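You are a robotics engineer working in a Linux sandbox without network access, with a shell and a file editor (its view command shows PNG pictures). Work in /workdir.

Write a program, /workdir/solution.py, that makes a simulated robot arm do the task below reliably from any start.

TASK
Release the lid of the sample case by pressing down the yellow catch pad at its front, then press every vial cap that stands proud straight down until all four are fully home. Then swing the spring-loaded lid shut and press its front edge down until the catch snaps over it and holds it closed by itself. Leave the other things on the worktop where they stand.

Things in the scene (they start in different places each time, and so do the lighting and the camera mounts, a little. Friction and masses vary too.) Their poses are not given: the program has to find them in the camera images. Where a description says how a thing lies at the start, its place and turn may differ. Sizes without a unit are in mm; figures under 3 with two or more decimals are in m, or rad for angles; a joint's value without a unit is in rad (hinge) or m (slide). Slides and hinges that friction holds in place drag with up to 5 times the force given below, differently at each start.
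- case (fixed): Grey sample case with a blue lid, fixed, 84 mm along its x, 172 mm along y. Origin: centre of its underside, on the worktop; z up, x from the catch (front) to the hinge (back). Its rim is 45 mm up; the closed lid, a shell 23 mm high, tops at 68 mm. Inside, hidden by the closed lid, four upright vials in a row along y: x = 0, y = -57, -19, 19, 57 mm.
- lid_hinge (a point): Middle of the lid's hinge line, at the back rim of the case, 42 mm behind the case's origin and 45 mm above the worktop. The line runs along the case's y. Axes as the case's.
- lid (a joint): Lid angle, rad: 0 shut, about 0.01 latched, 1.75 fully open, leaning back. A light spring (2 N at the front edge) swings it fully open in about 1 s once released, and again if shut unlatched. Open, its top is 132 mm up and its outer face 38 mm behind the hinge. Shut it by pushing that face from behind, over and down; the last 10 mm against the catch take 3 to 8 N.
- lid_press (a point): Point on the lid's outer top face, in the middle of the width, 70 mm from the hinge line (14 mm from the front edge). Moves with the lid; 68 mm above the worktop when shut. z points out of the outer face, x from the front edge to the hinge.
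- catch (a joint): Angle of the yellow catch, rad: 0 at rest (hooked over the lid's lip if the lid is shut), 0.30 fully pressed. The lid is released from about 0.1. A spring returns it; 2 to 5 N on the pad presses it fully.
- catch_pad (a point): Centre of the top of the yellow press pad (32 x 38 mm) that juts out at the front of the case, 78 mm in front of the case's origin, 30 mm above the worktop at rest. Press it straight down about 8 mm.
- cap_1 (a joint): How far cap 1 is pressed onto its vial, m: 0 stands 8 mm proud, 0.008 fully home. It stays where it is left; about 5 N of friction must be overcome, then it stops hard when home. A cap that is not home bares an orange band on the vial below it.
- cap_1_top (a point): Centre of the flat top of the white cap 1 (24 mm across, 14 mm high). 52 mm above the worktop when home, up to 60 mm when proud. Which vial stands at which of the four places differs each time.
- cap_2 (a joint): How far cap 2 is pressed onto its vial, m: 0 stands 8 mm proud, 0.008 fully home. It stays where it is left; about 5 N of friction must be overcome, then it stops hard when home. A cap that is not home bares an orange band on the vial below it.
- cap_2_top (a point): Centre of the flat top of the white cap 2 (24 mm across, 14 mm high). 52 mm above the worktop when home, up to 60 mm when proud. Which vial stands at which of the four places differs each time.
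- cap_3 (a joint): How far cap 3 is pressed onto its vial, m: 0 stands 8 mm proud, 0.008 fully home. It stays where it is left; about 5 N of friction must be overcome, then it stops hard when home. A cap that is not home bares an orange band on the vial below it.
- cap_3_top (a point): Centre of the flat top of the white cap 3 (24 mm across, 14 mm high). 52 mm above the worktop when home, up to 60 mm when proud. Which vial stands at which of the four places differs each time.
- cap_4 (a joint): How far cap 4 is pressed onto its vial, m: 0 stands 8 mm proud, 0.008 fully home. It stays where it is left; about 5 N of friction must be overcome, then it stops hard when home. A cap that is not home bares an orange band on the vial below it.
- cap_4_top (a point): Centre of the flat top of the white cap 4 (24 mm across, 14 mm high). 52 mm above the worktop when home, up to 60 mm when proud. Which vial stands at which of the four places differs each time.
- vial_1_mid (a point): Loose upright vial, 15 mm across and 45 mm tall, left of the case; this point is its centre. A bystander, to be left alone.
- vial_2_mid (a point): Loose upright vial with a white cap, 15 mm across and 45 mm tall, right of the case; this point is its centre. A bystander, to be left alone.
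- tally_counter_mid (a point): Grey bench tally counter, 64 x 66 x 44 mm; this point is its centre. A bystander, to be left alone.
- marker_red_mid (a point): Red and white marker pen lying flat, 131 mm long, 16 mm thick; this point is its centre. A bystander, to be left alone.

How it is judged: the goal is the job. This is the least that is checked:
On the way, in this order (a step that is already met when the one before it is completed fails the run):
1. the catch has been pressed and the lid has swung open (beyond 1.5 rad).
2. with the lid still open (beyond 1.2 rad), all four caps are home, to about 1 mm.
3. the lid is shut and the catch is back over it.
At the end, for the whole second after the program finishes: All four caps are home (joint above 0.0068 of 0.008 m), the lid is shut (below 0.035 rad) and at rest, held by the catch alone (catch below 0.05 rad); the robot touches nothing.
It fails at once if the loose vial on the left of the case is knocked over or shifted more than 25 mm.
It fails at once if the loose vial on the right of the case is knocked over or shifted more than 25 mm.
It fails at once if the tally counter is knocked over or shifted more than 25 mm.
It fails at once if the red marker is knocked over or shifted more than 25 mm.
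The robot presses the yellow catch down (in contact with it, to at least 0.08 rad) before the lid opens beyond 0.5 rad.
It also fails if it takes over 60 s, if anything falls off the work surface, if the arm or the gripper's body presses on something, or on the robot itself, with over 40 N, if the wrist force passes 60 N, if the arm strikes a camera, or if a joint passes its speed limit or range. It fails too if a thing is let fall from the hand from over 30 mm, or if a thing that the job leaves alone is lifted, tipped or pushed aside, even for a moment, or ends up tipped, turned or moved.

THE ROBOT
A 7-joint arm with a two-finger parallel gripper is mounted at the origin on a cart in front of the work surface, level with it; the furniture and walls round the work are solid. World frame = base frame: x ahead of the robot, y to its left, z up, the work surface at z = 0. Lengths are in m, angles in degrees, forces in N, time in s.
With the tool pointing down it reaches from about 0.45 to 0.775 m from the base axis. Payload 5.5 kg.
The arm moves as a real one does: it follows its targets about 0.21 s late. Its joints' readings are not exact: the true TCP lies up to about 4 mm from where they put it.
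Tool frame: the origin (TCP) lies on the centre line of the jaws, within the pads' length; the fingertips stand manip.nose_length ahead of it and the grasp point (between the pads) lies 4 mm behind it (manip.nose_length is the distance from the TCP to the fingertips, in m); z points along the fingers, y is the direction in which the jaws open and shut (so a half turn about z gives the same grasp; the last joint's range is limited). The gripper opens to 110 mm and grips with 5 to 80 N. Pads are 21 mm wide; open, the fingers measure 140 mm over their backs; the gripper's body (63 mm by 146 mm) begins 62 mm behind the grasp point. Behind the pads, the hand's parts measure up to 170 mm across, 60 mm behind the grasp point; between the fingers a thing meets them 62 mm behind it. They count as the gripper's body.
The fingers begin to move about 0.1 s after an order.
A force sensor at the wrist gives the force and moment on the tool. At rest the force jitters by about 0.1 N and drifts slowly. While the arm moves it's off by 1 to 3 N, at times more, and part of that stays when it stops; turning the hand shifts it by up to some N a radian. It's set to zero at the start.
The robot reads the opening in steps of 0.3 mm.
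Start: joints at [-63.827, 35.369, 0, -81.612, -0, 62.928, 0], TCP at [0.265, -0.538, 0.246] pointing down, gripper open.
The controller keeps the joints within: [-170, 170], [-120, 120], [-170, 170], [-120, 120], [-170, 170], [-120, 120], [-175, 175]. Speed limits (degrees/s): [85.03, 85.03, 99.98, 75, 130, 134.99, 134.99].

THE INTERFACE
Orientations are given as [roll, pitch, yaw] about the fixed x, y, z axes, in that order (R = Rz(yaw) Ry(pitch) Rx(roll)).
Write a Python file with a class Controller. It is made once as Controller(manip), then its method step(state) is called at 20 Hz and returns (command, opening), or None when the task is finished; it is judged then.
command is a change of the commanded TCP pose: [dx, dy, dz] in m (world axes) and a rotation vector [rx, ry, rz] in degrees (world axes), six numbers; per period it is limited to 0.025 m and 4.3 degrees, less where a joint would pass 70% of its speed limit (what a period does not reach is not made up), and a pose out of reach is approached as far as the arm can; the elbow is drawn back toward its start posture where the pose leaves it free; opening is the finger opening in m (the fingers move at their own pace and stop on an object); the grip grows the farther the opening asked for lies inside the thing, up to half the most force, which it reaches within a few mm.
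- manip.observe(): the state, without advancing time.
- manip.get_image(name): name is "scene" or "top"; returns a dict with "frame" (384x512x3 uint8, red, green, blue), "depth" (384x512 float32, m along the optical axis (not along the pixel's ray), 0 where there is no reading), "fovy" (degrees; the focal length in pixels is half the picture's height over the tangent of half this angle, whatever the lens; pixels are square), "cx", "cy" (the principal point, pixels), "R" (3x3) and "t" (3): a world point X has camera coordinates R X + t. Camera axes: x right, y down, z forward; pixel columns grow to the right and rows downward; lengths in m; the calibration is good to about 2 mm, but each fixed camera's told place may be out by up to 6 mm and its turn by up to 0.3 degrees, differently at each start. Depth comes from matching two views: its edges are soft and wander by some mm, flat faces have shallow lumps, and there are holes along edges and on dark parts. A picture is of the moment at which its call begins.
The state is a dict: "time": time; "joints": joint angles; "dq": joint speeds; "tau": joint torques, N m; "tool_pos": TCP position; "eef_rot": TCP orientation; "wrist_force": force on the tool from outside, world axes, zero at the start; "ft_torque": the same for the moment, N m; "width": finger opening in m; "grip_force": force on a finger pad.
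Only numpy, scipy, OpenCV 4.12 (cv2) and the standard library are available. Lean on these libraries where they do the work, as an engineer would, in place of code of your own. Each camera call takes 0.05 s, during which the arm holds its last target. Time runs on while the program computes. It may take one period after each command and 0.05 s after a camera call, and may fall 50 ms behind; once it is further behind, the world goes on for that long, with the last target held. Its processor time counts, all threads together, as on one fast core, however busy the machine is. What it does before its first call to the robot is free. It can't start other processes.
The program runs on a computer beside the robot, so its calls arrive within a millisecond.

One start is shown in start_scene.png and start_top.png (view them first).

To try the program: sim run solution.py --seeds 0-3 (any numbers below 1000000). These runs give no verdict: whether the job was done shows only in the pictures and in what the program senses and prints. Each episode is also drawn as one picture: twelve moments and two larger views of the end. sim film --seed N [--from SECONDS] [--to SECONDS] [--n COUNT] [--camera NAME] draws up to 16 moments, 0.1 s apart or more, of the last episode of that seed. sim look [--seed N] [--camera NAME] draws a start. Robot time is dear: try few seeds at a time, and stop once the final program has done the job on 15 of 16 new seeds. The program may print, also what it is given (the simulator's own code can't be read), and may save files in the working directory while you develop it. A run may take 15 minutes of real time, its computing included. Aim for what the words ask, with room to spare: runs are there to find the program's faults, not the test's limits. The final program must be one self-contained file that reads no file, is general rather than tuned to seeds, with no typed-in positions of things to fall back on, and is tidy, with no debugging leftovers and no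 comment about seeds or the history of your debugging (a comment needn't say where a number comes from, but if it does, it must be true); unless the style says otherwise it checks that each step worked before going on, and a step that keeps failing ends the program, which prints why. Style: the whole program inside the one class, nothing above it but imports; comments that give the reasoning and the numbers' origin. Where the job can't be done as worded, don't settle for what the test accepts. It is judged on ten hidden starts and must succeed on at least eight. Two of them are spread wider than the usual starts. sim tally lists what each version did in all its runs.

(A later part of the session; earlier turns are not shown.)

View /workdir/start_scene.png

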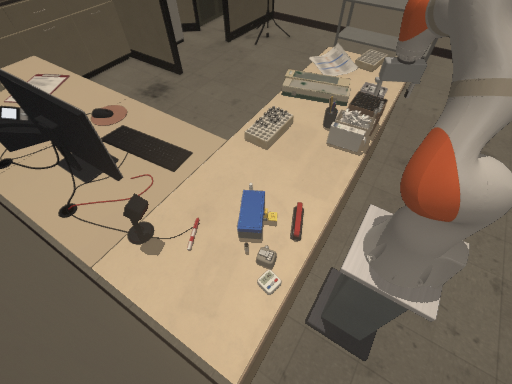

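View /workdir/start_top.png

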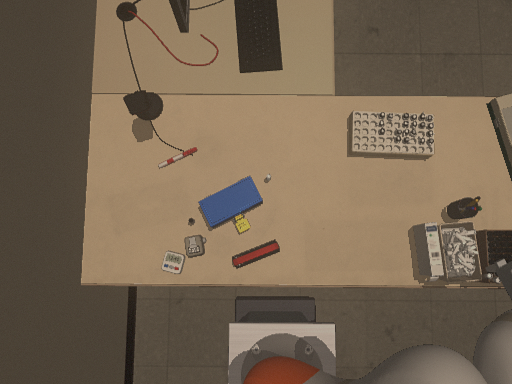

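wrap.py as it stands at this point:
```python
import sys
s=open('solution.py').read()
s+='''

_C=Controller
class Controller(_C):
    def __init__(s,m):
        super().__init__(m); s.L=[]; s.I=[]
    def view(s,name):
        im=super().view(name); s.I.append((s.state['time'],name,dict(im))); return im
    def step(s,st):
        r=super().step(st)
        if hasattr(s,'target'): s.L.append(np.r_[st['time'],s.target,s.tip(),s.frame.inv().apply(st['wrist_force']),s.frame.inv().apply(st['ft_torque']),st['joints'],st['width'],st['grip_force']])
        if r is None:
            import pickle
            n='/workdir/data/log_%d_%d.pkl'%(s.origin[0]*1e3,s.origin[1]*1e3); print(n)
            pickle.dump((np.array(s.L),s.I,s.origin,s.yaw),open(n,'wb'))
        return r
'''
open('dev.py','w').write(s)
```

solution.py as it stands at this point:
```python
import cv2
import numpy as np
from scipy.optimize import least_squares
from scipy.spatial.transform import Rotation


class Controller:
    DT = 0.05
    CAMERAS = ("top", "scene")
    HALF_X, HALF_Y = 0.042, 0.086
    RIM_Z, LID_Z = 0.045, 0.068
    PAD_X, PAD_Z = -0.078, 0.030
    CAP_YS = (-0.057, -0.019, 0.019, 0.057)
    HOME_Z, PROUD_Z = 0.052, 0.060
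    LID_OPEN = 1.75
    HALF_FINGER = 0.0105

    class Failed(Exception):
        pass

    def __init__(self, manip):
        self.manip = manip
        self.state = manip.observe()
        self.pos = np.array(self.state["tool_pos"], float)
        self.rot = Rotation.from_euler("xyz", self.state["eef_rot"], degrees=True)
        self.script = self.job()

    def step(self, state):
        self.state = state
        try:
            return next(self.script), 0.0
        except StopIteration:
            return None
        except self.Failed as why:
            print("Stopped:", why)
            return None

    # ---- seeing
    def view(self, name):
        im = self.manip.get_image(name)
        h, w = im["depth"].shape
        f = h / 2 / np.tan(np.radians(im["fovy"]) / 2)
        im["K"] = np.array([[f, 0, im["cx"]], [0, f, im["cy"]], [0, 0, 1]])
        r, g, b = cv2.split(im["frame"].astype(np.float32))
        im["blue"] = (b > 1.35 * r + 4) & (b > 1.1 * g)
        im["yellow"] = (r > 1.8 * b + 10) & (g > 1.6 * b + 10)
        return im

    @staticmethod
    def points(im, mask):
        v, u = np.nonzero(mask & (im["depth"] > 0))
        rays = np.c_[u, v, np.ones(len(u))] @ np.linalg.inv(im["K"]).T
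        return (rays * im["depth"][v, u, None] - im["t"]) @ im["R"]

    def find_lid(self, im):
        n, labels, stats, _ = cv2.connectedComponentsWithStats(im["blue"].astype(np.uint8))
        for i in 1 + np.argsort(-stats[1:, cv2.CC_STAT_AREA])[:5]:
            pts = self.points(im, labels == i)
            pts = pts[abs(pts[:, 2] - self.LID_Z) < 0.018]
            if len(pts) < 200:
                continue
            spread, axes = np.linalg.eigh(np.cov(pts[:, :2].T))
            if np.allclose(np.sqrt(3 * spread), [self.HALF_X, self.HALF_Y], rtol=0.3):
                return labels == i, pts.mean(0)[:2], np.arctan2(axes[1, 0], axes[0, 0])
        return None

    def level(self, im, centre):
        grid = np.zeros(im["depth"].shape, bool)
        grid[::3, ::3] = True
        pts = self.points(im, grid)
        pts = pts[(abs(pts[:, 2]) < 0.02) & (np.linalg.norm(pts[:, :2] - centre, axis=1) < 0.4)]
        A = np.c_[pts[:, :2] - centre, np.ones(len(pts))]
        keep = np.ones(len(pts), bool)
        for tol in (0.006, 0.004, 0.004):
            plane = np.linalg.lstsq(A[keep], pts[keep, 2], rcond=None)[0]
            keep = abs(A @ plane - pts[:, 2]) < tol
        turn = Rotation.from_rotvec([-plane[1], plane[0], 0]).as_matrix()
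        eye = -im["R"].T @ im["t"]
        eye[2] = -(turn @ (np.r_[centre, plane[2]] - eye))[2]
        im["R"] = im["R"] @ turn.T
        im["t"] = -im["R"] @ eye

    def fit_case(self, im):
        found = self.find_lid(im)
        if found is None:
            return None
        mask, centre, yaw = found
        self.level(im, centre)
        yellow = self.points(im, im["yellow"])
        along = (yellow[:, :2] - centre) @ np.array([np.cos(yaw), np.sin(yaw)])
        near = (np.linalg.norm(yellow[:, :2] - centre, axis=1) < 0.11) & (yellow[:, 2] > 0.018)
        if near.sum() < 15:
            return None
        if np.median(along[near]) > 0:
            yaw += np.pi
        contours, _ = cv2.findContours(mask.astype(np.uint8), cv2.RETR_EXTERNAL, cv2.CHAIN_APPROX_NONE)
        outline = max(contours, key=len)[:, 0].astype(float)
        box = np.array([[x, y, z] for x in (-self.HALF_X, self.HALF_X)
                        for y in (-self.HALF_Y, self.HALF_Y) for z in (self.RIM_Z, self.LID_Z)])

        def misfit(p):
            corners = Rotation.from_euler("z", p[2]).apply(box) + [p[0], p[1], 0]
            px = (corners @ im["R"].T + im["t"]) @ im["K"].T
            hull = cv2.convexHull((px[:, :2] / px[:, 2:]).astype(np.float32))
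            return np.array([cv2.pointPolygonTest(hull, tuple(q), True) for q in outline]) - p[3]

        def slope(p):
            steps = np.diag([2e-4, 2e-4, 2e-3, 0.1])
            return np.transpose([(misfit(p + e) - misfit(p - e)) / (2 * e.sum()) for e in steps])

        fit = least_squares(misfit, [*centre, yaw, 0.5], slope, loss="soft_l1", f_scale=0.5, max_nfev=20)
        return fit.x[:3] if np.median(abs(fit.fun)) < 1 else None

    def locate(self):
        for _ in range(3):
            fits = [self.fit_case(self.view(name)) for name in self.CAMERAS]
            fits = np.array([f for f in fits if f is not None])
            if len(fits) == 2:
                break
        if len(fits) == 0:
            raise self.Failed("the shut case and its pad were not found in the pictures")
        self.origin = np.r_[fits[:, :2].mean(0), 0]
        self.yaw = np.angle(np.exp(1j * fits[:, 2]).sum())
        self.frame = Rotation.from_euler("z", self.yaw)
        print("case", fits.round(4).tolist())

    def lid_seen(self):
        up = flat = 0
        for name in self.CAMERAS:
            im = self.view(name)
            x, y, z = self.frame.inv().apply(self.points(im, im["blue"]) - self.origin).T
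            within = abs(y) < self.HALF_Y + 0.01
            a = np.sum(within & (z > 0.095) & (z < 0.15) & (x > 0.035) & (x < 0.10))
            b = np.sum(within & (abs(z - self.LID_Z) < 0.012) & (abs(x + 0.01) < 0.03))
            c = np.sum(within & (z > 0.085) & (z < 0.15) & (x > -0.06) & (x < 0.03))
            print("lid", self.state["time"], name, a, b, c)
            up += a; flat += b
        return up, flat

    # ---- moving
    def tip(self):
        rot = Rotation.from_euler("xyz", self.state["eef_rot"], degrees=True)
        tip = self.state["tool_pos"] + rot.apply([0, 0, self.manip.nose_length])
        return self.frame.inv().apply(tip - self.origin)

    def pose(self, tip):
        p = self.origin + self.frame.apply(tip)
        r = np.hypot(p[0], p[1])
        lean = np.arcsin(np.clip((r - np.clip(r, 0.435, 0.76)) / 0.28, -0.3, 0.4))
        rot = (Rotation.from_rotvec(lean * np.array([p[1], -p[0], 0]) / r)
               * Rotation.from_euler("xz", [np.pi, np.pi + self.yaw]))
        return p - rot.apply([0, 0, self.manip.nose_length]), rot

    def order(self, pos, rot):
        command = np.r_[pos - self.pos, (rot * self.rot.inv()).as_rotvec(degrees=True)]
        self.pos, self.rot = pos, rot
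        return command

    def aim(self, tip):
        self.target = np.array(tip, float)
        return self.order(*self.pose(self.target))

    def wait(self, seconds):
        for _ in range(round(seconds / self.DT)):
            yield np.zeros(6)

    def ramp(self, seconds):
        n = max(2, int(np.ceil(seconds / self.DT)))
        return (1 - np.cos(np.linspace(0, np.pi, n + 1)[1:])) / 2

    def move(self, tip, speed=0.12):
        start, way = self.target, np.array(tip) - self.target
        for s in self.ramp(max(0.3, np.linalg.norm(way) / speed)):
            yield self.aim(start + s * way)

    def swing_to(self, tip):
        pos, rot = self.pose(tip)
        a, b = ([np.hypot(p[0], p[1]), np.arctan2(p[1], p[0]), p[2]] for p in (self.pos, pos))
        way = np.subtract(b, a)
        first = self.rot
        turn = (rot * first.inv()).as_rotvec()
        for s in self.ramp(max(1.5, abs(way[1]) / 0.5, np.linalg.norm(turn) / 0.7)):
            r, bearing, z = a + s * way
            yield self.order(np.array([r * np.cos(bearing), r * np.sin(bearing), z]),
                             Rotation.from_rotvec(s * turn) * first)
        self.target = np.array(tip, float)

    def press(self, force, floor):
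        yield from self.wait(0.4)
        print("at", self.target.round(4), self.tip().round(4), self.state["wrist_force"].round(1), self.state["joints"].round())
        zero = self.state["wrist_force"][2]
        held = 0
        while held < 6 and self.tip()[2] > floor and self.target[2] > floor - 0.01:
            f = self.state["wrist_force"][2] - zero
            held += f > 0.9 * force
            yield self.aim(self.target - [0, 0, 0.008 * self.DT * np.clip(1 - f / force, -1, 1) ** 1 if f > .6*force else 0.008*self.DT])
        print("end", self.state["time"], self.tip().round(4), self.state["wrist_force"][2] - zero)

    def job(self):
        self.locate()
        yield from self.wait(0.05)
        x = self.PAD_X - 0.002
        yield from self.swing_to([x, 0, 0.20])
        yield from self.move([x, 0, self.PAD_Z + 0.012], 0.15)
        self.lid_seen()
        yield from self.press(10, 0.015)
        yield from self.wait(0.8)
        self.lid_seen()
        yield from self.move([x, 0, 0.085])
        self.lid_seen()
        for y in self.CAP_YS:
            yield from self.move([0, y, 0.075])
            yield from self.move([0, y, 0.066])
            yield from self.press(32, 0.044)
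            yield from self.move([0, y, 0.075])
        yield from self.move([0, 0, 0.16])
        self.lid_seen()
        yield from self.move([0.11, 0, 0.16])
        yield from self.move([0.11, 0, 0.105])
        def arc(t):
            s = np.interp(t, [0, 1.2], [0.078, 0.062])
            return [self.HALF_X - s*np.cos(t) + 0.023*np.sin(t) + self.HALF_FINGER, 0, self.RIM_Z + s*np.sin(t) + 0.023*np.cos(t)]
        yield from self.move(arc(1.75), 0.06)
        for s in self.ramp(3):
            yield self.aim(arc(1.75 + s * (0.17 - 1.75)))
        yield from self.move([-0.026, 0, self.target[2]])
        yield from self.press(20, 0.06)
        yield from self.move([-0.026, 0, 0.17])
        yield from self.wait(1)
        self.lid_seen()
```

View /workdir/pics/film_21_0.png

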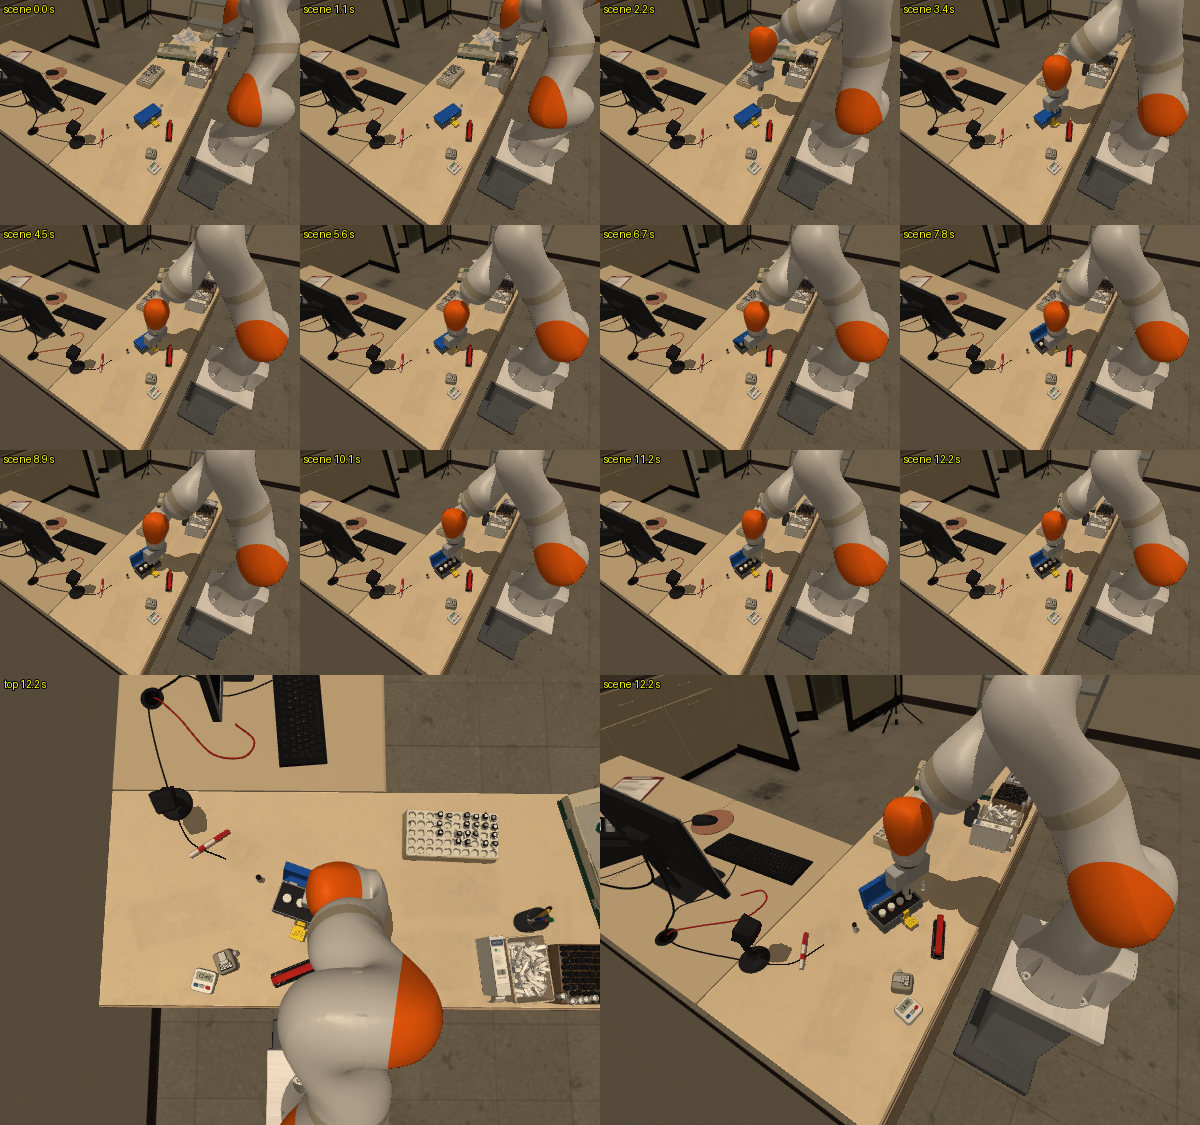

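```bash
cd /workdir; python3 - <<'E'
s=open('solution.py').read()
s=s.replace("""            yield self.aim(self.target - [0, 0, 0.008 * self.DT * np.clip(1 - f / force, -1, 1) ** 1 if f > .6*force else 0.008*self.DT])""",
"""            print("%.2f %.2f %.1f|" % (self.target[2]*1e3, self.tip()[2]*1e3, f), end="")
            yield self.aim(self.target - [0, 0, 0.003 * self.DT * np.clip(1 - f / force, -1, 1)])""").replace("[0, y, 0.066]","[0, y, 0.064]").replace("press(32","press(25").replace("self.PAD_Z + 0.012","self.PAD_Z + 0.007")
open('solution.py','w').write(s)
E
python3 wrap.py; sim run dev.py --seeds 0
```

```text
seed 0: ran (55.25 s)
  peaks (forces smoothed over 0.04 s; joint_speed as a share of its limit): {'wrist_N': 32.26, 'joint_speed': 0.43}
  printed:
    case [[0.533, 0.0554, 5.9467], [0.5281, 0.0464, 5.9451]]
    lid 3.85 top 0 4 9
    lid 3.85 scene 0 184 7
    at [-0.08   0.     0.037] [-0.08   -0.      0.0372] [-0.3 -0.  -0.1] [   4.   42.    7. -111.  -10.   28.   37.]
    37.00 37.21 0.0|36.85 37.13 0.2|36.70 37.07 0.0|36.55 37.00 0.1|36.40 36.91 0.1|36.26 36.80 0.1|36.11 36.68 0.1|35.96 36.55 0.2|35.81 36.41 0.3|35.67 36.26 0.1|35.52 36.12 0.0|35.37 35.98 0.0|35.22 35.83 0.1|35.07 35.68 0.2|34.92 35.54 0.1|34.77 35.39 0.1|34.62 35.24 -0.0|34.47 35.09 0.0|34.33 34.94 0.1|34.18 34.80 -0.0|34.03 34.64 0.4|33.88 34.49 0.0|33.73 34.35 0.2|33.59 34.20 0.0|33.44 34.05 0.4|33.29 33.90 0.1|33.15 33.76 0.3|33.00 33.61 0.2|32.85 33.46 0.1|32.71 33.31 0.2|32.56 33.17 0.1|32.41 33.02 0.3|32.26 32.87 0.2|32.12 32.72 0.3|31.97 32.58 0.2|31.83 32.44 0.3|31.68 32.29 0.1|31.53 32.14 0.2|31.38 32.00 0.1|31.24 31.85 0.1|31.09 31.70 0.2|30.94 31.55 0.1|30.79 31.40 0.1|30.65 31.26 0.1|30.50 31.11 0.1|30.35 30.96 0.3|30.20 30.81 0.1|30.06 30.67 0.3|29.91 30.52 0.3|29.77 30.37 0.2|29.62 30.22 0.3|29.47 30.08 0.4|29.33 29.93 0.3|29.19 29.79 0.2|29.04 29.64 0.3|28.89 29.50 0.2|28.75 29.36 0.2|28.60 29.21 0.1|28.45 29.05 1.1|28.32 28.93 2.6|28.21 28.79 5.2|28.13 28.67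 5.9|28.07 28.56 6.1|28.01 28.44 6.2|27.96 28.34 6.2|27.90 28.26 6.2|27.84 28.17 6.2|27.79 28.10 6.2|27.73 28.04 6.1|27.67 27.98 6.1|27.61 27.91 6.1|27.55 27.85 6.0|27.49 27.79 6.1|27.44 27.73 5.9|27.37 27.67 5.7|27.31 27.61 5.5|27.24 27.54 6.5|27.19 27.50 7.3|27.15 27.44 7.6|27.11 27.39 7.4|27.07 27.33 7.8|27.04 27.28 7.6|27.01 27.24 7.8|26.97 27.19 7.8|26.94 27.16 7.8|26.91 27.12 7.9|26.87 27.08 7.7|26.84 27.05 7.8|26.81 27.01 7.8|26.77 26.98 7.9|26.74 26.95 7.8|26.71 26.91 7.8|26.68 26.88 8.0|26.65 26.85 8.0|26.62 26.81 8.0|26.59 26.78 8.7|26.57 26.76 9.5|26.56 26.74 10.4|26.57 26.72 11.1|26.58 26.71 11.7|26.61 26.70 11.9|26.64 26.70 11.9|end 9.45 [-0.0802  0.      0.0267] 11.570169380519692
    lid 10.25 top 354 0 0
    lid 10.25 scene 117 0 0
    lid 10.85 top 371 0 0
    lid 10.85 scene 135 0 0
    at [ 0.    -0.057  0.064] [-0.     -0.057   0.0643] [-0.3  0.1  0.2] [  -2.   42.    3. -103.   -3.   36.   21.]
    64.00 64.26 0.0|63.85 64.16 0.1|63.70 64.09 0.1|63.55 64.01 0.1|63.40 63.91 -0.0|63.25 63.80 0.2|63.10 63.68 0.1|62.95 63.54 0.0|62.80 63.40 0.1|62.65 63.26 -0.0|62.50 63.12 0.1|62.35 62.97 0.0|62.20 62.82 -0.2|62.05 62.67 -0.0|61.90 62.53 0.1|61.76 62.37 0.0|61.61 62.23 -0.2|61.46 62.08 0.1|61.31 61.93 -0.0|61.16 61.78 0.2|61.01 61.62 -0.0|60.86 61.48 -0.0|60.71 61.33 -0.0|60.56 61.18 -0.1|60.41 61.03 0.0|60.26 60.88 0.0|60.11 60.73 0.0|59.96 60.58 -0.1|59.81 60.43 0.1|59.66 60.28 0.1|59.51 60.13 0.1|59.36 59.98 0.1|59.21 59.83 0.2|59.06 59.68 0.0|58.91 59.53 -0.0|58.76 59.38 0.1|58.61 59.23 0.0|58.46 59.08 0.1|58.31 58.93 -0.1|58.16 58.79 0.1|58.01 58.64 0.1|57.86 58.48 0.0|57.71 58.33 0.1|57.56 58.18 -0.0|57.41 58.03 0.0|57.26 57.88 -0.0|57.11 57.73 -0.1|56.96 57.59 0.0|56.81 57.44 -0.1|56.66 57.29 -0.1|56.51 57.14 -0.1|56.36 56.99 0.1|56.21 56.83 0.1|56.07 56.68 -0.0|55.92 56.53 -0.0|55.77 56.39 0.2|55.62 56.23 -0.0|55.47 56.09 0.1|55.32 55.94 0.0|55.17 55.79 0.0|55.02 55.64 0.1|54.87 55.49 -0.1|54.72 55.34 0.1|54.57 55.18 -0.1|54.42 55.04 0.0|54.27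 54.89 -0.1|54.12 54.74 -0.1|53.97 54.59 0.0|53.82 54.44 -0.0|53.67 54.29 -0.1|53.52 54.14 0.0|53.37 53.99 -0.1|53.22 53.84 0.1|53.07 53.69 -0.0|52.92 53.54 -0.1|52.77 53.39 -0.0|52.62 53.24 -0.1|52.47 53.09 0.0|52.32 52.94 -0.0|52.17 52.79 -0.0|52.02 52.64 0.0|51.87 52.49 0.0|51.72 52.34 0.1|51.57 52.19 0.0|51.42 52.04 -0.0|51.27 51.89 0.0|51.12 51.75 0.0|50.97 51.59 0.1|50.82 51.44 0.1|50.67 51.29 -0.0|50.52 51.14 0.1|50.37 51.00 3.0|50.24 50.94 11.5|50.16 50.87 12.0|50.08 50.77 16.3|50.03 50.72 20.7|50.00 50.68 24.2|50.00 50.66 27.1|50.01 50.63 29.4|50.04 50.61 30.7|50.07 50.61 31.4|50.11 50.61 31.4|end 17.6 [ 0.0001 -0.057   0.0506] 30.796723573439614
    at [ 0.    -0.019  0.064] [-0.     -0.019   0.0642] [-0.2  0.  -0. ] [   3.   43.    0. -100.   -0.   37.   23.]
    64.00 64.24 0.0|63.85 64.15 0.1|63.70 64.09 0.2|63.55 64.01 0.2|63.40 63.92 0.1|63.25 63.80 0.3|63.10 63.68 0.2|62.96 63.54 0.2|62.81 63.41 0.0|62.66 63.26 0.1|62.51 63.12 0.2|62.36 62.98 0.2|62.21 62.83 0.0|62.06 62.67 0.2|61.91 62.53 0.3|61.76 62.38 -0.0|61.61 62.23 0.2|61.46 62.08 0.2|61.32 61.93 0.2|61.17 61.79 0.2|61.02 61.63 0.3|60.87 61.49 0.3|60.72 61.34 0.1|60.57 61.19 0.3|60.42 61.04 0.3|60.28 60.89 0.3|60.13 60.74 0.2|59.98 60.59 0.3|59.83 60.45 0.3|59.68 60.30 0.2|59.53 60.15 0.3|59.39 60.00 0.2|59.24 59.85 0.2|59.09 59.71 0.2|58.94 59.56 0.2|58.79 59.41 0.0|58.64 59.26 0.2|58.49 59.11 0.3|58.34 58.96 0.4|58.20 58.81 0.1|58.05 58.66 0.3|57.90 58.51 0.3|57.75 58.37 0.2|57.60 58.21 0.3|57.45 58.07 0.2|57.30 57.92 0.3|57.16 57.77 0.1|57.01 57.62 0.1|56.86 57.48 0.3|56.71 57.32 0.3|56.56 57.18 0.2|56.41 57.03 0.2|56.26 56.94 9.2|56.17 56.90 12.2|56.09 56.80 12.0|56.01 56.68 12.0|55.94 56.56 11.9|55.86 56.46 12.1|55.78 56.36 12.3|55.70 56.27 12.1|55.63 56.18 12.1|55.55 56.10 12.3|55.47 56.03 12.2|55.40 55.94 12.3|55.32 55.87 12.0|55.24 55.78 12.1|55.16 55.71 12.0|55.09 55.63 12.0|55.01 55.56 12.0|54.93 55.48 12.1|54.85 55.40 12.1|54.78 55.31 12.1|54.70 55.24 11.9|54.62 55.17 12.2|54.54 55.09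 12.2|54.47 55.01 12.0|54.39 54.93 12.0|54.31 54.86 12.0|54.23 54.77 12.0|54.15 54.70 12.1|54.08 54.62 12.1|54.00 54.54 12.1|53.92 54.46 12.3|53.85 54.39 12.1|53.77 54.31 12.2|53.69 54.23 12.1|53.61 54.16 12.1|53.54 54.09 12.2|53.46 54.00 12.2|53.38 53.92 12.2|53.31 53.85 12.1|53.23 53.78 12.1|53.15 53.69 12.2|53.07 53.62 12.2|53.00 53.54 12.0|52.92 53.46 12.3|52.84 53.39 12.1|52.77 53.31 12.1|52.69 53.23 12.1|52.61 53.15 12.1|52.53 53.08 12.1|52.46 53.00 12.1|52.38 52.92 12.0|52.30 52.85 12.0|52.22 52.77 12.1|52.14 52.69 12.1|52.07 52.61 12.2|51.99 52.53 12.0|51.91 52.45 12.1|51.83 52.38 12.0|51.76 52.30 12.0|51.68 52.22 12.0|51.60 52.14 12.0|51.52 52.07 12.2|51.45 51.98 12.2|51.37 51.91 12.0|51.29 51.83 12.1|51.21 51.75 12.2|51.14 51.68 12.1|51.06 51.60 12.0|50.98 51.52 12.0|50.90 51.44 12.1|50.83 51.36 12.1|50.75 51.29 12.1|50.67 51.21 12.1|50.59 51.14 12.1|50.52 51.06 12.0|50.44 50.98 12.1|50.36 50.90 12.1|50.28 50.83 12.0|50.21 50.75 14.8|50.14 50.73 17.5|50.10 50.70 20.1|50.07 50.67 22.4|50.05 50.65 24.5|50.05 50.63 26.2|50.06 50.63 27.4|50.07 50.62 28.0|50.09 50.61 28.5|50.11 50.62 28.6|end 25.95 [ 0.0001 -0.019   0.0506] 28.376157120063073
    at [0.    0.019 0.064] [-0.      0.019   0.0642] [-0.2  0.1 -0. ] [  7.  44.  -0. -97.   0.  38.  27.]
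    64.00 64.25 0.0|63.85 64.16 -0.0|63.70 64.08 0.2|63.55 64.00 0.2|63.40 63.92 0.2|63.25 63.80 0.1|63.10 63.68 0.3|62.96 63.54 0.2|62.81 63.41 0.1|62.66 63.27 0.2|62.51 63.12 0.2|62.36 62.97 0.2|62.21 62.82 0.2|62.06 62.68 0.4|61.91 62.53 0.2|61.77 62.39 0.3|61.62 62.23 0.3|61.47 62.09 -0.1|61.32 61.94 0.0|61.17 61.78 0.0|61.02 61.65 0.2|60.87 61.49 0.2|60.72 61.34 0.3|60.57 61.20 0.2|60.43 61.04 0.1|60.28 60.89 0.0|60.13 60.74 0.1|59.98 60.60 0.2|59.83 60.45 0.3|59.68 60.30 0.2|59.53 60.15 0.2|59.38 60.00 0.1|59.23 59.85 0.2|59.08 59.70 0.2|58.94 59.55 0.3|58.79 59.40 0.3|58.64 59.25 0.3|58.49 59.10 0.2|58.34 58.96 0.3|58.19 58.81 0.2|58.05 58.66 0.1|57.90 58.51 0.5|57.75 58.36 0.3|57.60 58.22 0.3|57.45 58.07 0.3|57.30 57.93 0.1|57.15 57.77 0.1|57.01 57.63 -0.1|56.86 57.47 1.2|56.71 57.41 9.7|56.62 57.36 12.1|56.54 57.26 11.9|56.46 57.13 11.9|56.39 57.02 11.9|56.31 56.92 11.9|56.23 56.82 12.0|56.15 56.74 12.2|56.07 56.65 12.1|56.00 56.57 12.0|55.92 56.49 12.0|55.84 56.41 12.0|55.76 56.32 11.9|55.68 56.25 12.0|55.61 56.17 12.1|55.53 56.09 12.1|55.45 56.02 12.1|55.37 55.93 12.2|55.30 55.86 12.1|55.22 55.78 12.1|55.14 55.70 12.2|55.07 55.62 12.0|54.99 55.55 12.2|54.91 55.47 12.2|54.83 55.39 12.3|54.76 55.31 12.3|54.68 55.23 12.1|54.60 55.16 12.4|54.53 55.09 12.2|54.45 55.00 12.2|54.37 54.93 12.0|54.30 54.85 12.3|54.22 54.77 12.1|54.14 54.70 12.2|54.07 54.63 12.3|53.99 54.55 12.2|53.91 54.47 12.2|53.84 54.39 12.2|53.76 54.31 12.1|53.68 54.24 12.1|53.60 54.17 12.1|53.53 54.08 12.3|53.45 54.01 12.3|53.37 53.93 12.0|53.30 53.85 12.2|53.22 53.78 12.2|53.14 53.70 12.2|53.07 53.63 12.1|52.99 53.55 12.3|52.91 53.46 12.2|52.84 53.39 12.1|52.76 53.31 12.2|52.68 53.24 12.1|52.60 53.16 12.2|52.53 53.08 12.0|52.45 53.01 12.3|52.37 52.93 12.1|52.29 52.85 12.4|52.22 52.77 12.2|52.14 52.70 12.2|52.07 52.62 12.4|51.99 52.55 12.1|51.91 52.47 12.2|51.84 52.40 12.3|51.76 52.32 12.1|51.68 52.23 12.4|51.61 52.16 12.3|51.53 52.09 12.4|51.45 52.01 12.3|51.38 51.93 12.3|51.30 51.85 12.3|51.23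 51.78 12.2|51.15 51.70 12.2|51.07 51.63 12.1|51.00 51.55 12.3|50.92 51.47 12.4|50.84 51.39 12.2|50.77 51.31 12.1|50.69 51.24 12.2|50.61 51.17 12.3|50.54 51.09 12.2|50.46 51.01 12.2|50.38 50.93 12.2|50.31 50.86 12.2|50.23 50.77 12.3|50.15 50.72 15.3|50.09 50.69 17.7|50.05 50.67 20.0|50.02 50.64 22.3|50.00 50.62 24.1|50.00 50.61 25.8|50.00 50.59 26.8|50.02 50.59 27.6|50.03 50.58 27.9|50.05 50.58 28.1|end 34.5 [0.0001 0.019  0.0506] 28.127874312093322
    at [0.    0.057 0.064] [-0.      0.057   0.0642] [-0.4  0.   0.2] [ 11.  46.  -0. -94.   0.  40.  30.]
    64.00 64.24 0.0|63.85 64.15 0.2|63.70 64.09 0.1|63.55 64.01 0.3|63.40 63.91 0.1|63.25 63.81 0.2|63.11 63.68 0.1|62.96 63.55 0.2|62.81 63.41 0.1|62.66 63.26 0.0|62.51 63.12 0.1|62.36 62.97 -0.1|62.21 62.82 -0.1|62.06 62.68 0.1|61.91 62.53 0.1|61.76 62.38 0.0|61.61 62.23 -0.1|61.46 62.08 0.1|61.31 61.93 0.0|61.16 61.78 0.1|61.01 61.63 0.2|60.86 61.48 0.1|60.71 61.33 0.2|60.56 61.18 0.2|60.42 61.03 0.0|60.27 60.88 0.1|60.12 60.73 0.2|59.97 60.59 0.0|59.82 60.43 0.0|59.67 60.29 0.0|59.52 60.14 0.0|59.37 59.99 0.2|59.22 59.84 -0.1|59.07 59.69 0.1|58.92 59.54 -0.0|58.77 59.39 -0.1|58.62 59.24 0.2|58.47 59.09 -0.1|58.32 58.94 0.0|58.17 58.79 -0.0|58.02 58.64 0.2|57.87 58.50 0.3|57.72 58.34 0.2|57.58 58.19 0.1|57.43 58.04 0.0|57.28 57.90 0.3|57.13 57.75 0.1|56.98 57.60 0.2|56.83 57.45 -0.0|56.68 57.31 -0.1|56.53 57.15 0.2|56.38 57.00 0.1|56.23 56.85 0.6|56.09 56.78 8.8|55.99 56.75 12.1|55.91 56.65 11.9|55.83 56.53 11.8|55.75 56.41 11.8|55.67 56.31 11.7|55.59 56.22 11.9|55.52 56.12 11.7|55.44 56.03 12.0|55.36 55.95 11.8|55.28 55.87 11.8|55.20 55.79 12.0|55.12 55.70 12.0|55.04 55.63 11.8|54.96 55.54 11.8|54.89 55.47 11.9|54.81 55.39 11.9|54.73 55.31 11.9|54.65 55.24 12.0|54.57 55.15 11.9|54.49 55.07 12.0|54.41 54.99 11.8|54.34 54.91 11.9|54.26 54.84 11.8|54.18 54.76 12.0|54.10 54.69 12.0|54.02 54.60 11.8|53.94 54.52 12.0|53.86 54.44 11.9|53.79 54.37 12.0|53.71 54.29 11.9|53.63 54.21 11.9|53.55 54.13 11.9|53.47 54.05 11.8|53.39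 53.97 11.9|53.31 53.90 11.9|53.24 53.81 11.9|53.16 53.74 11.8|53.08 53.65 11.9|53.00 53.58 11.8|52.92 53.50 12.0|52.84 53.42 11.9|52.76 53.35 11.9|52.68 53.26 12.1|52.61 53.19 11.9|52.53 53.11 11.9|52.45 53.03 12.0|52.37 52.95 11.9|52.29 52.87 12.0|52.22 52.79 11.9|52.14 52.71 11.8|52.06 52.64 12.0|51.98 52.56 12.0|51.90 52.48 12.1|51.82 52.40 11.9|51.75 52.32 11.9|51.67 52.25 11.9|51.59 52.17 11.8|51.51 52.09 12.0|51.43 52.00 12.0|51.35 51.93 11.9|51.27 51.85 11.9|51.20 51.77 11.8|51.12 51.70 11.8|51.04 51.61 11.9|50.96 51.54 11.8|50.88 51.46 12.1|50.80 51.38 11.8|50.72 51.30 12.0|50.64 51.22 11.9|50.57 51.14 12.0|50.49 51.06 11.8|50.41 50.99 11.8|50.33 50.91 11.9|50.25 50.83 11.8|50.17 50.75 11.8|50.09 50.68 14.7|50.03 50.66 17.1|49.98 50.63 19.5|49.95 50.61 21.6|49.93 50.59 23.4|49.92 50.57 25.1|49.92 50.56 26.2|49.93 50.56 27.1|49.94 50.54 27.6|49.96 50.54 27.7|end 42.8 [0.0001 0.057  0.0505] 27.84188636017189
    lid 44.0 top 0 0 0
    lid 44.0 scene 101 0 0
    at [-0.026   0.      0.0805] [-0.0257  0.      0.0805] [ 0.6 -0.3  0.9] [   7.   40.   -0. -103.    0.   37.   26.]
    80.48 80.53 0.0|80.33 80.52 0.0|80.18 80.52 -0.1|80.03 80.47 -0.0|79.88 80.40 0.0|79.73 80.30 0.3|79.58 80.18 0.4|79.44 80.04 0.6|79.29 79.90 0.9|79.15 79.76 0.9|79.00 79.61 0.9|78.86 79.47 1.0|78.72 79.33 0.9|78.57 79.18 1.2|78.43 79.04 0.9|78.29 78.90 0.9|78.15 78.76 1.1|78.01 78.61 0.8|77.86 78.47 1.1|77.72 78.32 0.9|77.58 78.18 1.1|77.43 78.04 1.0|77.29 77.90 1.0|77.15 77.75 1.1|77.01 77.61 0.9|76.87 77.46 1.0|76.72 77.32 1.0|76.58 77.18 1.1|76.44 77.04 0.8|76.30 76.90 0.9|76.15 76.76 1.0|76.01 76.61 1.0|75.87 76.47 1.1|75.73 76.33 0.9|75.58 76.19 1.5|75.44 76.06 4.2|75.33 75.95 6.9|75.23 75.85 10.0|75.15 75.77 11.2|75.09 75.67 13.4|75.04 75.59 16.0|75.01 75.54 18.1|74.99 75.49 19.9|74.99 75.46 21.4|75.00 75.43 22.3|75.02 75.42 23.0|75.04 75.41 23.6|end 52.05 [-0.0262  0.      0.0754] 23.35580266829218
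    lid 53.85 top 0 0 0
    lid 53.85 scene 85 0 0
    /workdir/data/log_530_50.pkl
seed 0 drawn, picture: /workdir/pics/film_22_0.png
1 run
```

View /workdir/pics/film_22_0.png

```bash
cd /workdir; cat > lg.py <<'E'
import pickle,sys,numpy as np
L,I,o,y=pickle.load(open(sys.argv[1],'rb'))
np.set_printoptions(linewidth=200,suppress=True)
a,b,n=float(sys.argv[2]),float(sys.argv[3]),int(sys.argv[4])
for r in L[(L[:,0]>=a)&(L[:,0]<=b)][::n]: print('%.2f'%r[0],(r[1:4]*1e3).round(1),(r[4:7]*1e3).round(1),r[7:10].round(1),r[10:13].round(2),r[-2:].round(4))
E
python3 lg.py data/log_530_50.pkl 7 10.6 3; echo;python3 lg.py data/log_530_50.pkl 42 54 3; sim film --seed 0 --from 45 --to 54 --n 12 --camera scene
```

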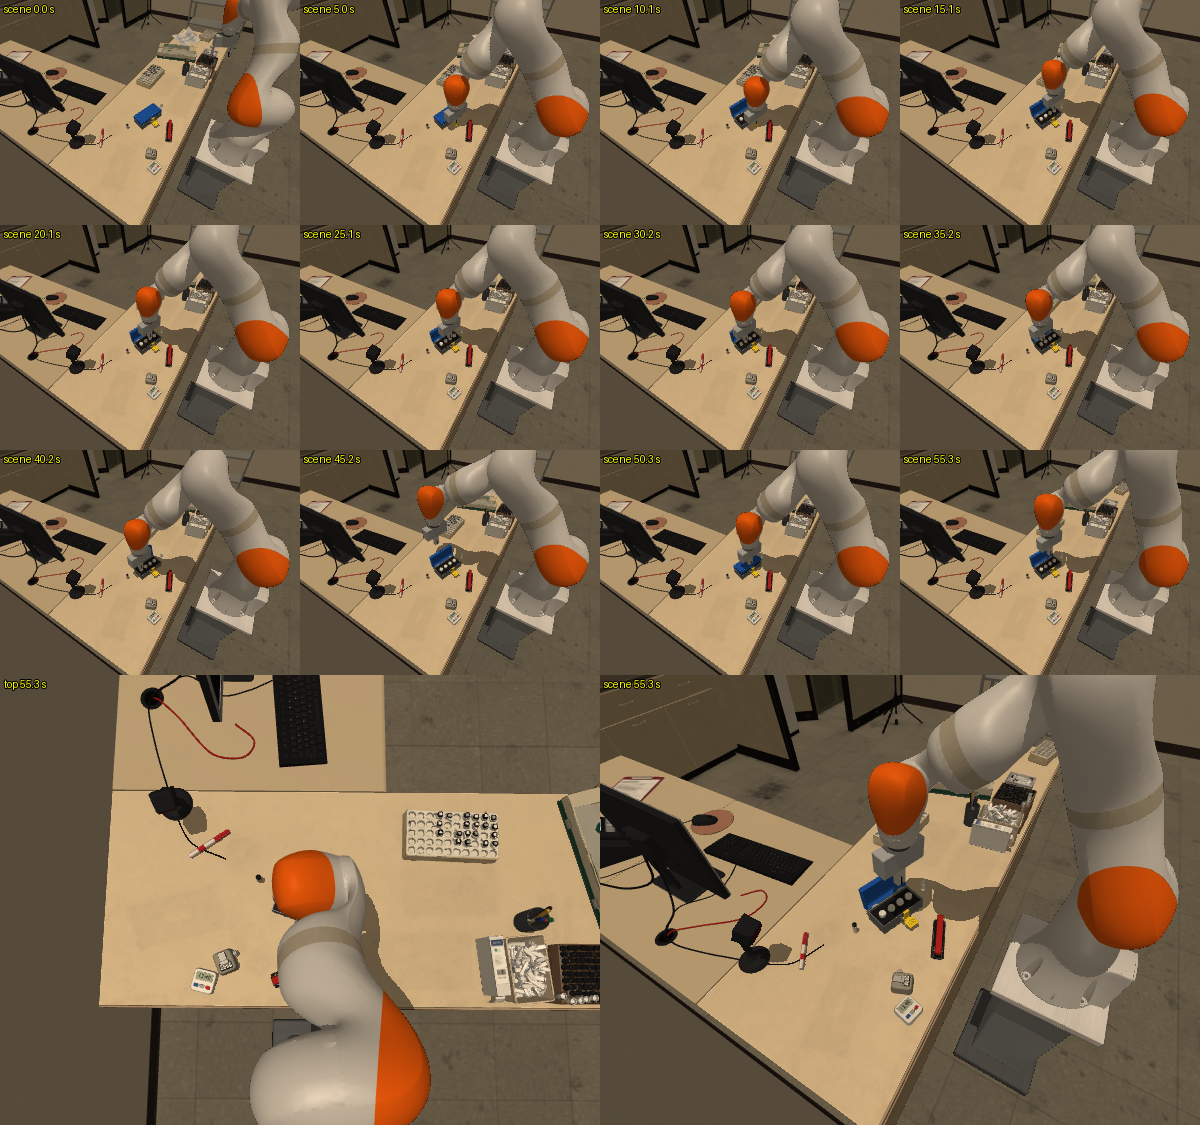

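```text
7.00 [-80.   0.  29.] [-80.    0.   29.8] [-0.5  0.1  0.1] [-0.02  0.02 -0.  ] [0.0003 0.    ]
7.15 [-80.    0.   28.6] [-80.    0.   29.4] [-0.5  0.   0.1] [-0.01  0.02 -0.  ] [0.0003 0.    ]
7.30 [-80.    0.   28.2] [-80.    0.   28.9] [-0.9 -0.1  2.4] [-0.05  0.15 -0.  ] [0.0003 1.1982]
7.45 [-80.   0.  28.] [-80.    0.   28.6] [-2.1 -0.5  6. ] [-0.12  0.34 -0.01] [0.0003 2.9287]
7.60 [-80.    0.   27.8] [-80.1   0.   28.3] [-2.6 -0.5  6.1] [-0.1   0.42 -0.01] [0.0003 3.0156]
7.75 [-80.    0.   27.7] [-80.1  -0.   28. ] [-2.9 -0.4  6. ] [-0.1   0.46  0.  ] [0.0003 3.0112]
7.90 [-80.    0.   27.5] [-80.1   0.   27.8] [-3.  -0.2  5.9] [-0.08  0.5  -0.01] [0.0003 2.9589]
8.05 [-80.    0.   27.3] [-80.1   0.   27.7] [-3.1 -0.1  5.5] [-0.07  0.53 -0.01] [0.0003 2.7965]
8.20 [-80.    0.   27.1] [-80.1  -0.   27.5] [-3.2 -0.4  7.2] [-0.09  0.55 -0.01] [0.0003 3.7486]
8.35 [-80.   0.  27.] [-80.1   0.   27.3] [-3.6 -0.5  7.7] [-0.08  0.6  -0.01] [0.0003 3.8544]
8.50 [-80.    0.   26.9] [-80.1  -0.   27.2] [-3.5 -0.3  7.6] [-0.09  0.62 -0.  ] [0.0003 3.9254]
8.65 [-80.    0.   26.8] [-80.2   0.   27.1] [-3.7 -0.5  7.6] [-0.09  0.63 -0.  ] [0.0003 3.992 ]
8.80 [-80.    0.   26.7] [-80.2   0.   27. ] [-3.8 -0.4  7.8] [-0.09  0.65 -0.01] [0.0003 4.0502]
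8.95 [-80.    0.   26.6] [-80.2   0.   26.9] [-4.1 -0.4  7.9] [-0.09  0.67 -0.01] [0.0003 4.1056]
9.10 [-80.    0.   26.6] [-80.2   0.   26.8] [-4.2 -0.4  8.6] [-0.11  0.7  -0.01] [0.0003 4.5704]
9.25 [-80.    0.   26.6] [-80.2  -0.   26.7] [-4.9 -0.8 11. ] [-0.16  0.77 -0.01] [0.0003 5.9057]
9.40 [-80.    0.   26.7] [-80.2   0.   26.7] [-4.9 -0.9 11.8] [-0.17  0.81 -0.01] [0.0003 6.3873]
9.55 [-80.    0.   26.7] [-80.2   0.   26.7] [-4.7 -0.8 10.7] [-0.15  0.77 -0.01] [0.0003 5.7685]
9.70 [-80.    0.   26.7] [-80.2  -0.   26.7] [-4.5 -0.8  9.9] [-0.14  0.73 -0.01] [0.0003 5.3236]
9.85 [-80.    0.   26.7] [-80.2   0.   26.8] [-4.3 -0.7  9.8] [-0.14  0.72 -0.01] [0.0003 5.1873]
10.00 [-80.    0.   26.7] [-80.2   0.   26.8] [-4.3 -0.7  9.6] [-0.14  0.72 -0.01] [0.0003 5.1529]
10.15 [-80.    0.   26.7] [-80.2   0.   26.8] [-4.4 -0.7  9.6] [-0.14  0.72 -0.01] [0.0003 5.1368]
10.40 [-80.    0.   32.2] [-80.2   0.   26.8] [-4.4 -0.7  9.4] [-0.14  0.71 -0.01] [0.0003 5.1117]
10.55 [-80.    0.   55.8] [-80.1   0.   29. ] [ 2.3 -0.3  2.4] [-0.06 -0.45 -0.  ] [0.0003 1.9323]

42.00 [ 0.  57.  50.5] [ 0.  57.  51.1] [-3.2 -1.7 12.2] [-0.36  0.68  0.01] [0.0003 5.9466]
42.15 [ 0.  57.  50.3] [ 0.  57.  50.9] [-3.2 -1.7 12.1] [-0.35  0.67  0.01] [0.0003 5.9467]
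42.30 [ 0. 57. 50.] [ 0.  57.  50.7] [-3.7 -2.2 14.9] [-0.42  0.8   0.02] [0.0003 7.3842]
42.45 [ 0.  57.  49.9] [ 0.  57.  50.6] [-5.4 -3.3 21.9] [-0.63  1.17  0.02] [ 0.0003 10.8653]
42.60 [ 0.  57.  49.9] [ 0.1 57.  50.6] [-6.6 -4.1 26.4] [-0.75  1.42  0.02] [ 0.0003 13.1519]
42.75 [ 0. 57. 50.] [ 0.1 57.  50.5] [-7.2 -4.2 27.9] [-0.81  1.52  0.03] [ 0.0003 13.9541]
42.90 [ 0.  57.  62.5] [ 0.  57.  50.6] [-5.4 -3.  17.9] [-0.61  1.16  0.03] [0.0003 8.9467]
43.05 [ 0. 57. 75.] [-0.1 56.9 55.3] [-0.3  0.4 -0.9] [-0.02  0.03 -0.01] [0.0003 0.    ]
43.20 [ 0.  53.2 80.7] [ 0.1 57.  67. ] [-0.4  0.4  0.8] [-0.01  0.02 -0.01] [0.0003 0.    ]
43.35 [ 0.  42.8 96.2] [ 0.  55.4 75.2] [-0.5  0.9 -0.2] [ 0.03  0.03 -0.01] [0.0003 0.    ]
43.50 [  0.   28.5 117.5] [-0.  49.  86.4] [-0.2  0.9 -0.5] [ 0.02  0.03 -0.  ] [0.0003 0.    ]
43.65 [  0.   14.3 138.7] [  0.2  37.8 103.6] [-0.1  0.3 -0.3] [ 0.01  0.02 -0.  ] [0.0003 0.    ]
43.80 [  0.    3.8 154.3] [  0.3  24.3 123.9] [-0.2 -0.1  0.9] [-0.02  0.02 -0.01] [0.0003 0.    ]
43.95 [  0.   0. 160.] [  0.4  12.  142.3] [-0.6 -0.5  1. ] [-0.04  0.02 -0.  ] [0.0003 0.    ]
44.20 [  6.6   0.  160. ] [  0.2   1.7 157.5] [-0.5 -0.1  0.7] [-0.03  0.03 -0.01] [0.0003 0.    ]
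44.35 [ 24.9   0.  160. ] [  2.9   0.5 159.4] [-1.8 -0.2 -0.2] [-0.02  0.08 -0.  ] [0.0003 0.    ]
44.50 [ 50.5   0.  160. ] [ 14.1   0.2 159.9] [-1.2  0.3  0. ] [-0.01  0.08 -0.01] [0.0003 0.    ]
44.65 [ 77.1   0.  160. ] [ 34.    0.3 160. ] [-0.3 -0.6  0.3] [-0.01  0.06 -0.  ] [0.0003 0.    ]
44.80 [ 98.4   0.  160. ] [ 58.8   0.4 160.1] [-0.4  0.1 -0.1] [-0.01  0.02 -0.  ] [0.0003 0.    ]
44.95 [109.2   0.  160. ] [ 82.5   0.3 160.1] [ 0.5  0.4 -0.5] [-0.   -0.02 -0.01] [0.0003 0.    ]
45.10 [110.    0.  154.7] [ 99.6   0.2 160.1] [ 0.5 -0.3  0.1] [-0.01 -0.04 -0.  ] [0.0003 0.    ]
45.25 [110.    0.  132.5] [107.2   0.1 157.9] [-0.   0.1  1.5] [-0.01 -0.01  0.  ] [0.0003 0.    ]
45.40 [110.    0.  110.3] [109.5   0.1 145.4] [-0.2  0.   1.2] [-0.02  0.01 -0.  ] [0.0003 0.    ]
45.55 [109.3   0.  104.9] [110.    0.1 125.3] [-0.5 -0.8 -0.6] [-0.01  0.02 -0.  ] [0.0003 0.    ]
45.70 [100.2   0.  103.7] [109.6   0.  111.3] [-0.2 -0.  -0.5] [-0.01 -0.01 -0.01] [0.0003 0.    ]
45.85 [ 89.    0.  102.3] [105.2  -0.  106. ] [ 0.6 -0.1 -0. ] [-0.01 -0.02 -0.  ] [0.0003 0.    ]
46.00 [ 86.1   0.  101.9] [ 96.2   0.  103.6] [-0.4 -0.2 -0. ] [-0.01  0.03 -0.  ] [0.0003 0.    ]
46.15 [ 85.2   0.  102.5] [ 89.4   0.  102.4] [-0.8  0.1  0.1] [-0.01  0.04 -0.  ] [0.0003 0.    ]
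46.30 [ 83.2   0.  103.6] [ 86.6   0.  102.3] [-0.3 -0.1 -0.2] [-0.02  0.03 -0.  ] [0.0003 0.    ]
46.45 [ 80.    0.  105.1] [ 84.6  -0.  102.9] [-0.3  0.2 -0.1] [-0.01  0.01 -0.01] [0.0003 0.    ]
46.60 [ 75.7   0.  106.9] [ 82.1  -0.  104.1] [ 0.8 -0.3 -0.3] [-0.01 -0.12 -0.01] [0.0003 0.3342]
46.75 [ 70.3   0.  108.7] [ 78.6  -0.  105.7] [ 0.4 -0.1 -0.5] [-0.05 -0.13 -0.  ] [0.0003 0.3568]
46.90 [ 64.    0.  110.1] [ 74.   -0.  107.4] [ 0.7 -0.2 -0.5] [-0.09 -0.14 -0.  ] [0.0003 0.3867]
47.05 [ 56.8   0.  111. ] [ 68.4  -0.  109.1] [ 1.  -1.2  1. ] [-0.19 -0.26 -0.01] [0.0003 0.808 ]
47.20 [ 48.9   0.  111.5] [ 62.    0.  110.4] [ 1.7 -0.4  2. ] [-0.07 -0.34 -0.01] [0.0003 1.0411]
47.35 [ 40.1   0.  112. ] [ 54.7   0.  111.1] [ 1.7 -0.2  2.4] [-0.06 -0.3  -0.  ] [0.0003 1.0928]
47.50 [ 30.9   0.  111.2] [ 46.5   0.  111.7] [ 1.3 -0.8  1. ] [-0.15 -0.27  0.  ] [0.0003 0.8317]
47.65 [ 21.8   0.  109.2] [ 37.6   0.  111.6] [ 1.1 -0.5 -0.4] [-0.06 -0.29  0.  ] [0.0003 0.5718]
47.80 [ 13.1   0.  106.1] [ 28.5   0.  110.4] [ 1.3 -0.1  0.1] [-0.05 -0.3  -0.  ] [0.0003 0.5911]
47.95 [  5.3   0.  102.2] [ 19.6   0.1 108.1] [1.5 0.2 0.4] [-0.03 -0.28  0.  ] [0.0003 0.5912]
48.10 [-1.5  0.  97.7] [ 11.3   0.1 104.8] [ 1.3 -0.  -0. ] [-0.04 -0.27 -0.  ] [0.0003 0.5832]
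48.25 [-7.1  0.  93. ] [  3.8   0.1 100.8] [ 1.1 -0.4  0.5] [-0.03 -0.26 -0.  ] [0.0003 0.5699]
48.40 [-11.5   0.   88.7] [-2.6  0.1 96.3] [1.1 0.3 0.7] [-0.02 -0.24 -0.  ] [0.0003 0.5539]
48.55 [-14.8   0.   85. ] [-7.9  0.  91.9] [ 0.5 -0.1  0.9] [-0.03 -0.22 -0.01] [0.0003 0.5365]
48.70 [-16.9   0.   82.3] [-12.    0.   87.8] [ 0.9 -0.2  0.9] [-0.01 -0.21 -0.01] [0.0003 0.5172]
48.85 [-18.    0.   80.8] [-15.    0.   84.5] [ 0.8 -0.1  0.8] [-0.01 -0.2  -0.01] [0.0003 0.4991]
49.00 [-18.8   0.   80.5] [-16.9   0.   82.2] [ 1.  -0.2  1. ] [-0.01 -0.17 -0.01] [0.0003 0.4706]
49.15 [-24.1   0.   80.5] [-18.   0.  81.] [ 0.8 -0.   1. ] [-0.01 -0.19 -0.01] [0.0003 0.4567]
49.30 [-26.    0.   80.5] [-20.9   0.   80.6] [1.  0.1 1.3] [-0.02 -0.18 -0.  ] [0.0003 0.4479]
49.45 [-26.    0.   80.5] [-24.2   0.1  80.6] [0.6 0.  1.1] [-0.   -0.15  0.  ] [0.0003 0.4292]
49.60 [-26.    0.   80.5] [-25.5   0.   80.5] [0.5 0.2 0.8] [-0.01 -0.15 -0.  ] [0.0003 0.4153]
49.75 [-26.    0.   80.2] [-25.8   0.   80.5] [ 0.7 -0.1  0.9] [-0.01 -0.15 -0.  ] [0.0003 0.4128]
49.90 [-26.    0.   79.7] [-25.9   0.   80.4] [ 0.5 -0.   0.9] [-0.01 -0.12 -0.  ] [0.0003 0.4477]
50.05 [-26.    0.   79.3] [-26.   0.  80.] [-0.6  0.3  1.5] [-0.   0.1 -0. ] [0.0003 0.6296]
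50.20 [-26.    0.   78.9] [-26.1   0.   79.6] [-1.4  0.1  1.7] [-0.01  0.24 -0.01] [0.0003 0.732 ]
50.35 [-26.    0.   78.4] [-26.1   0.   79.2] [-1.3 -0.   2.1] [-0.03  0.24  0.  ] [0.0003 0.7375]
50.50 [-26.   0.  78.] [-26.1  -0.   78.8] [-1.4 -0.2  2. ] [-0.03  0.25  0.  ] [0.0003 0.742 ]
50.65 [-26.    0.   77.6] [-26.1  -0.   78.3] [-1.4  0.1  1.7] [-0.03  0.25 -0.  ] [0.0003 0.747 ]
50.80 [-26.    0.   77.2] [-26.1   0.   77.9] [-1.5 -0.1  1.9] [-0.03  0.26  0.  ] [0.0003 0.7518]
50.95 [-26.    0.   76.7] [-26.1   0.   77.5] [-1.5 -0.   1.8] [-0.02  0.26  0.  ] [0.0003 0.7566]
51.10 [-26.    0.   76.3] [-26.1   0.   77. ] [-1.5 -0.1  1.7] [-0.02  0.27 -0.01] [0.0003 0.7614]
51.25 [-26.    0.   75.9] [-26.1   0.   76.6] [-1.4 -0.   1.8] [-0.02  0.28  0.  ] [0.0003 0.767 ]
51.40 [-26.    0.   75.4] [-26.1   0.   76.2] [-1.8 -0.2  2.4] [-0.01  0.33 -0.  ] [0.0003 1.006 ]
51.55 [-26.    0.   75.2] [-26.1   0.   75.9] [-4.3 -0.6 10.8] [-0.15  0.92 -0.  ] [0.0003 5.0598]
51.70 [-26.   0.  75.] [-26.2   0.   75.6] [-6.2 -1.3 16.9] [-0.26  1.35  0.  ] [0.0003 7.8909]
51.85 [-26.   0.  75.] [-26.2   0.   75.5] [-7.8 -2.  22.2] [-0.38  1.7   0.01] [ 0.0003 10.4702]
52.00 [-26.    0.   75.1] [-26.2   0.   75.4] [-8.2 -2.  24.4] [-0.42  1.84  0.01] [ 0.0003 11.4472]
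52.15 [-26.    0.   83.1] [-26.2   0.   75.5] [-7.7 -1.9 21.3] [-0.4   1.7   0.01] [ 0.0003 10.0481]
52.30 [-26.    0.  104.4] [-26.   -0.   78.6] [ 0.3 -0.2 -0.5] [-0.01 -0.07  0.  ] [0.0003 0.2208]
52.45 [-26.    0.  131.8] [-26.    0.   91.7] [-0.2 -0.4  0.1] [-0.01 -0.03 -0.  ] [0.0003 0.0926]
52.60 [-26.    0.  156.1] [-25.8   0.1 113.8] [-0.  0.  0.] [-0.01  0.02  0.  ] [0.0003 0.    ]
52.75 [-26.    0.  169.1] [-25.6   0.2 138.5] [-0.5  0.5  0.2] [-0.01  0.02 -0.01] [0.0003 0.    ]
52.90 [-26.   0. 170.] [-25.7   0.2 157.7] [-0.1 -0.4  1.3] [-0.01  0.01 -0.  ] [0.0003 0.    ]
53.05 [-26.   0. 170.] [-25.8   0.1 166.5] [-0.3 -0.2  0.9] [-0.01  0.02 -0.01] [0.0003 0.    ]
53.20 [-26.   0. 170.] [-26.    0.  169.1] [-0.3 -0.1  0.2] [-0.01  0.01 -0.01] [0.0003 0.    ]
53.35 [-26.   0. 170.] [-26.    0.  169.8] [-0.3  0.2  0.1] [-0.01  0.02 -0.  ] [0.0003 0.    ]
53.50 [-26.   0. 170.] [-26.    0.  169.9] [-0.4  0.  -0. ] [-0.01  0.01 -0.01] [0.0003 0.    ]
53.65 [-26.   0. 170.] [-26.  -0. 170.] [-0.3  0.   0.1] [-0.01  0.02  0.  ] [0.0003 0.    ]
53.80 [-26.   0. 170.] [-26.  -0. 170.] [-0.4  0.1  0.1] [-0.01  0.02 -0.  ] [0.0003 0.    ]
picture: /workdir/pics/part_0_0.png
```

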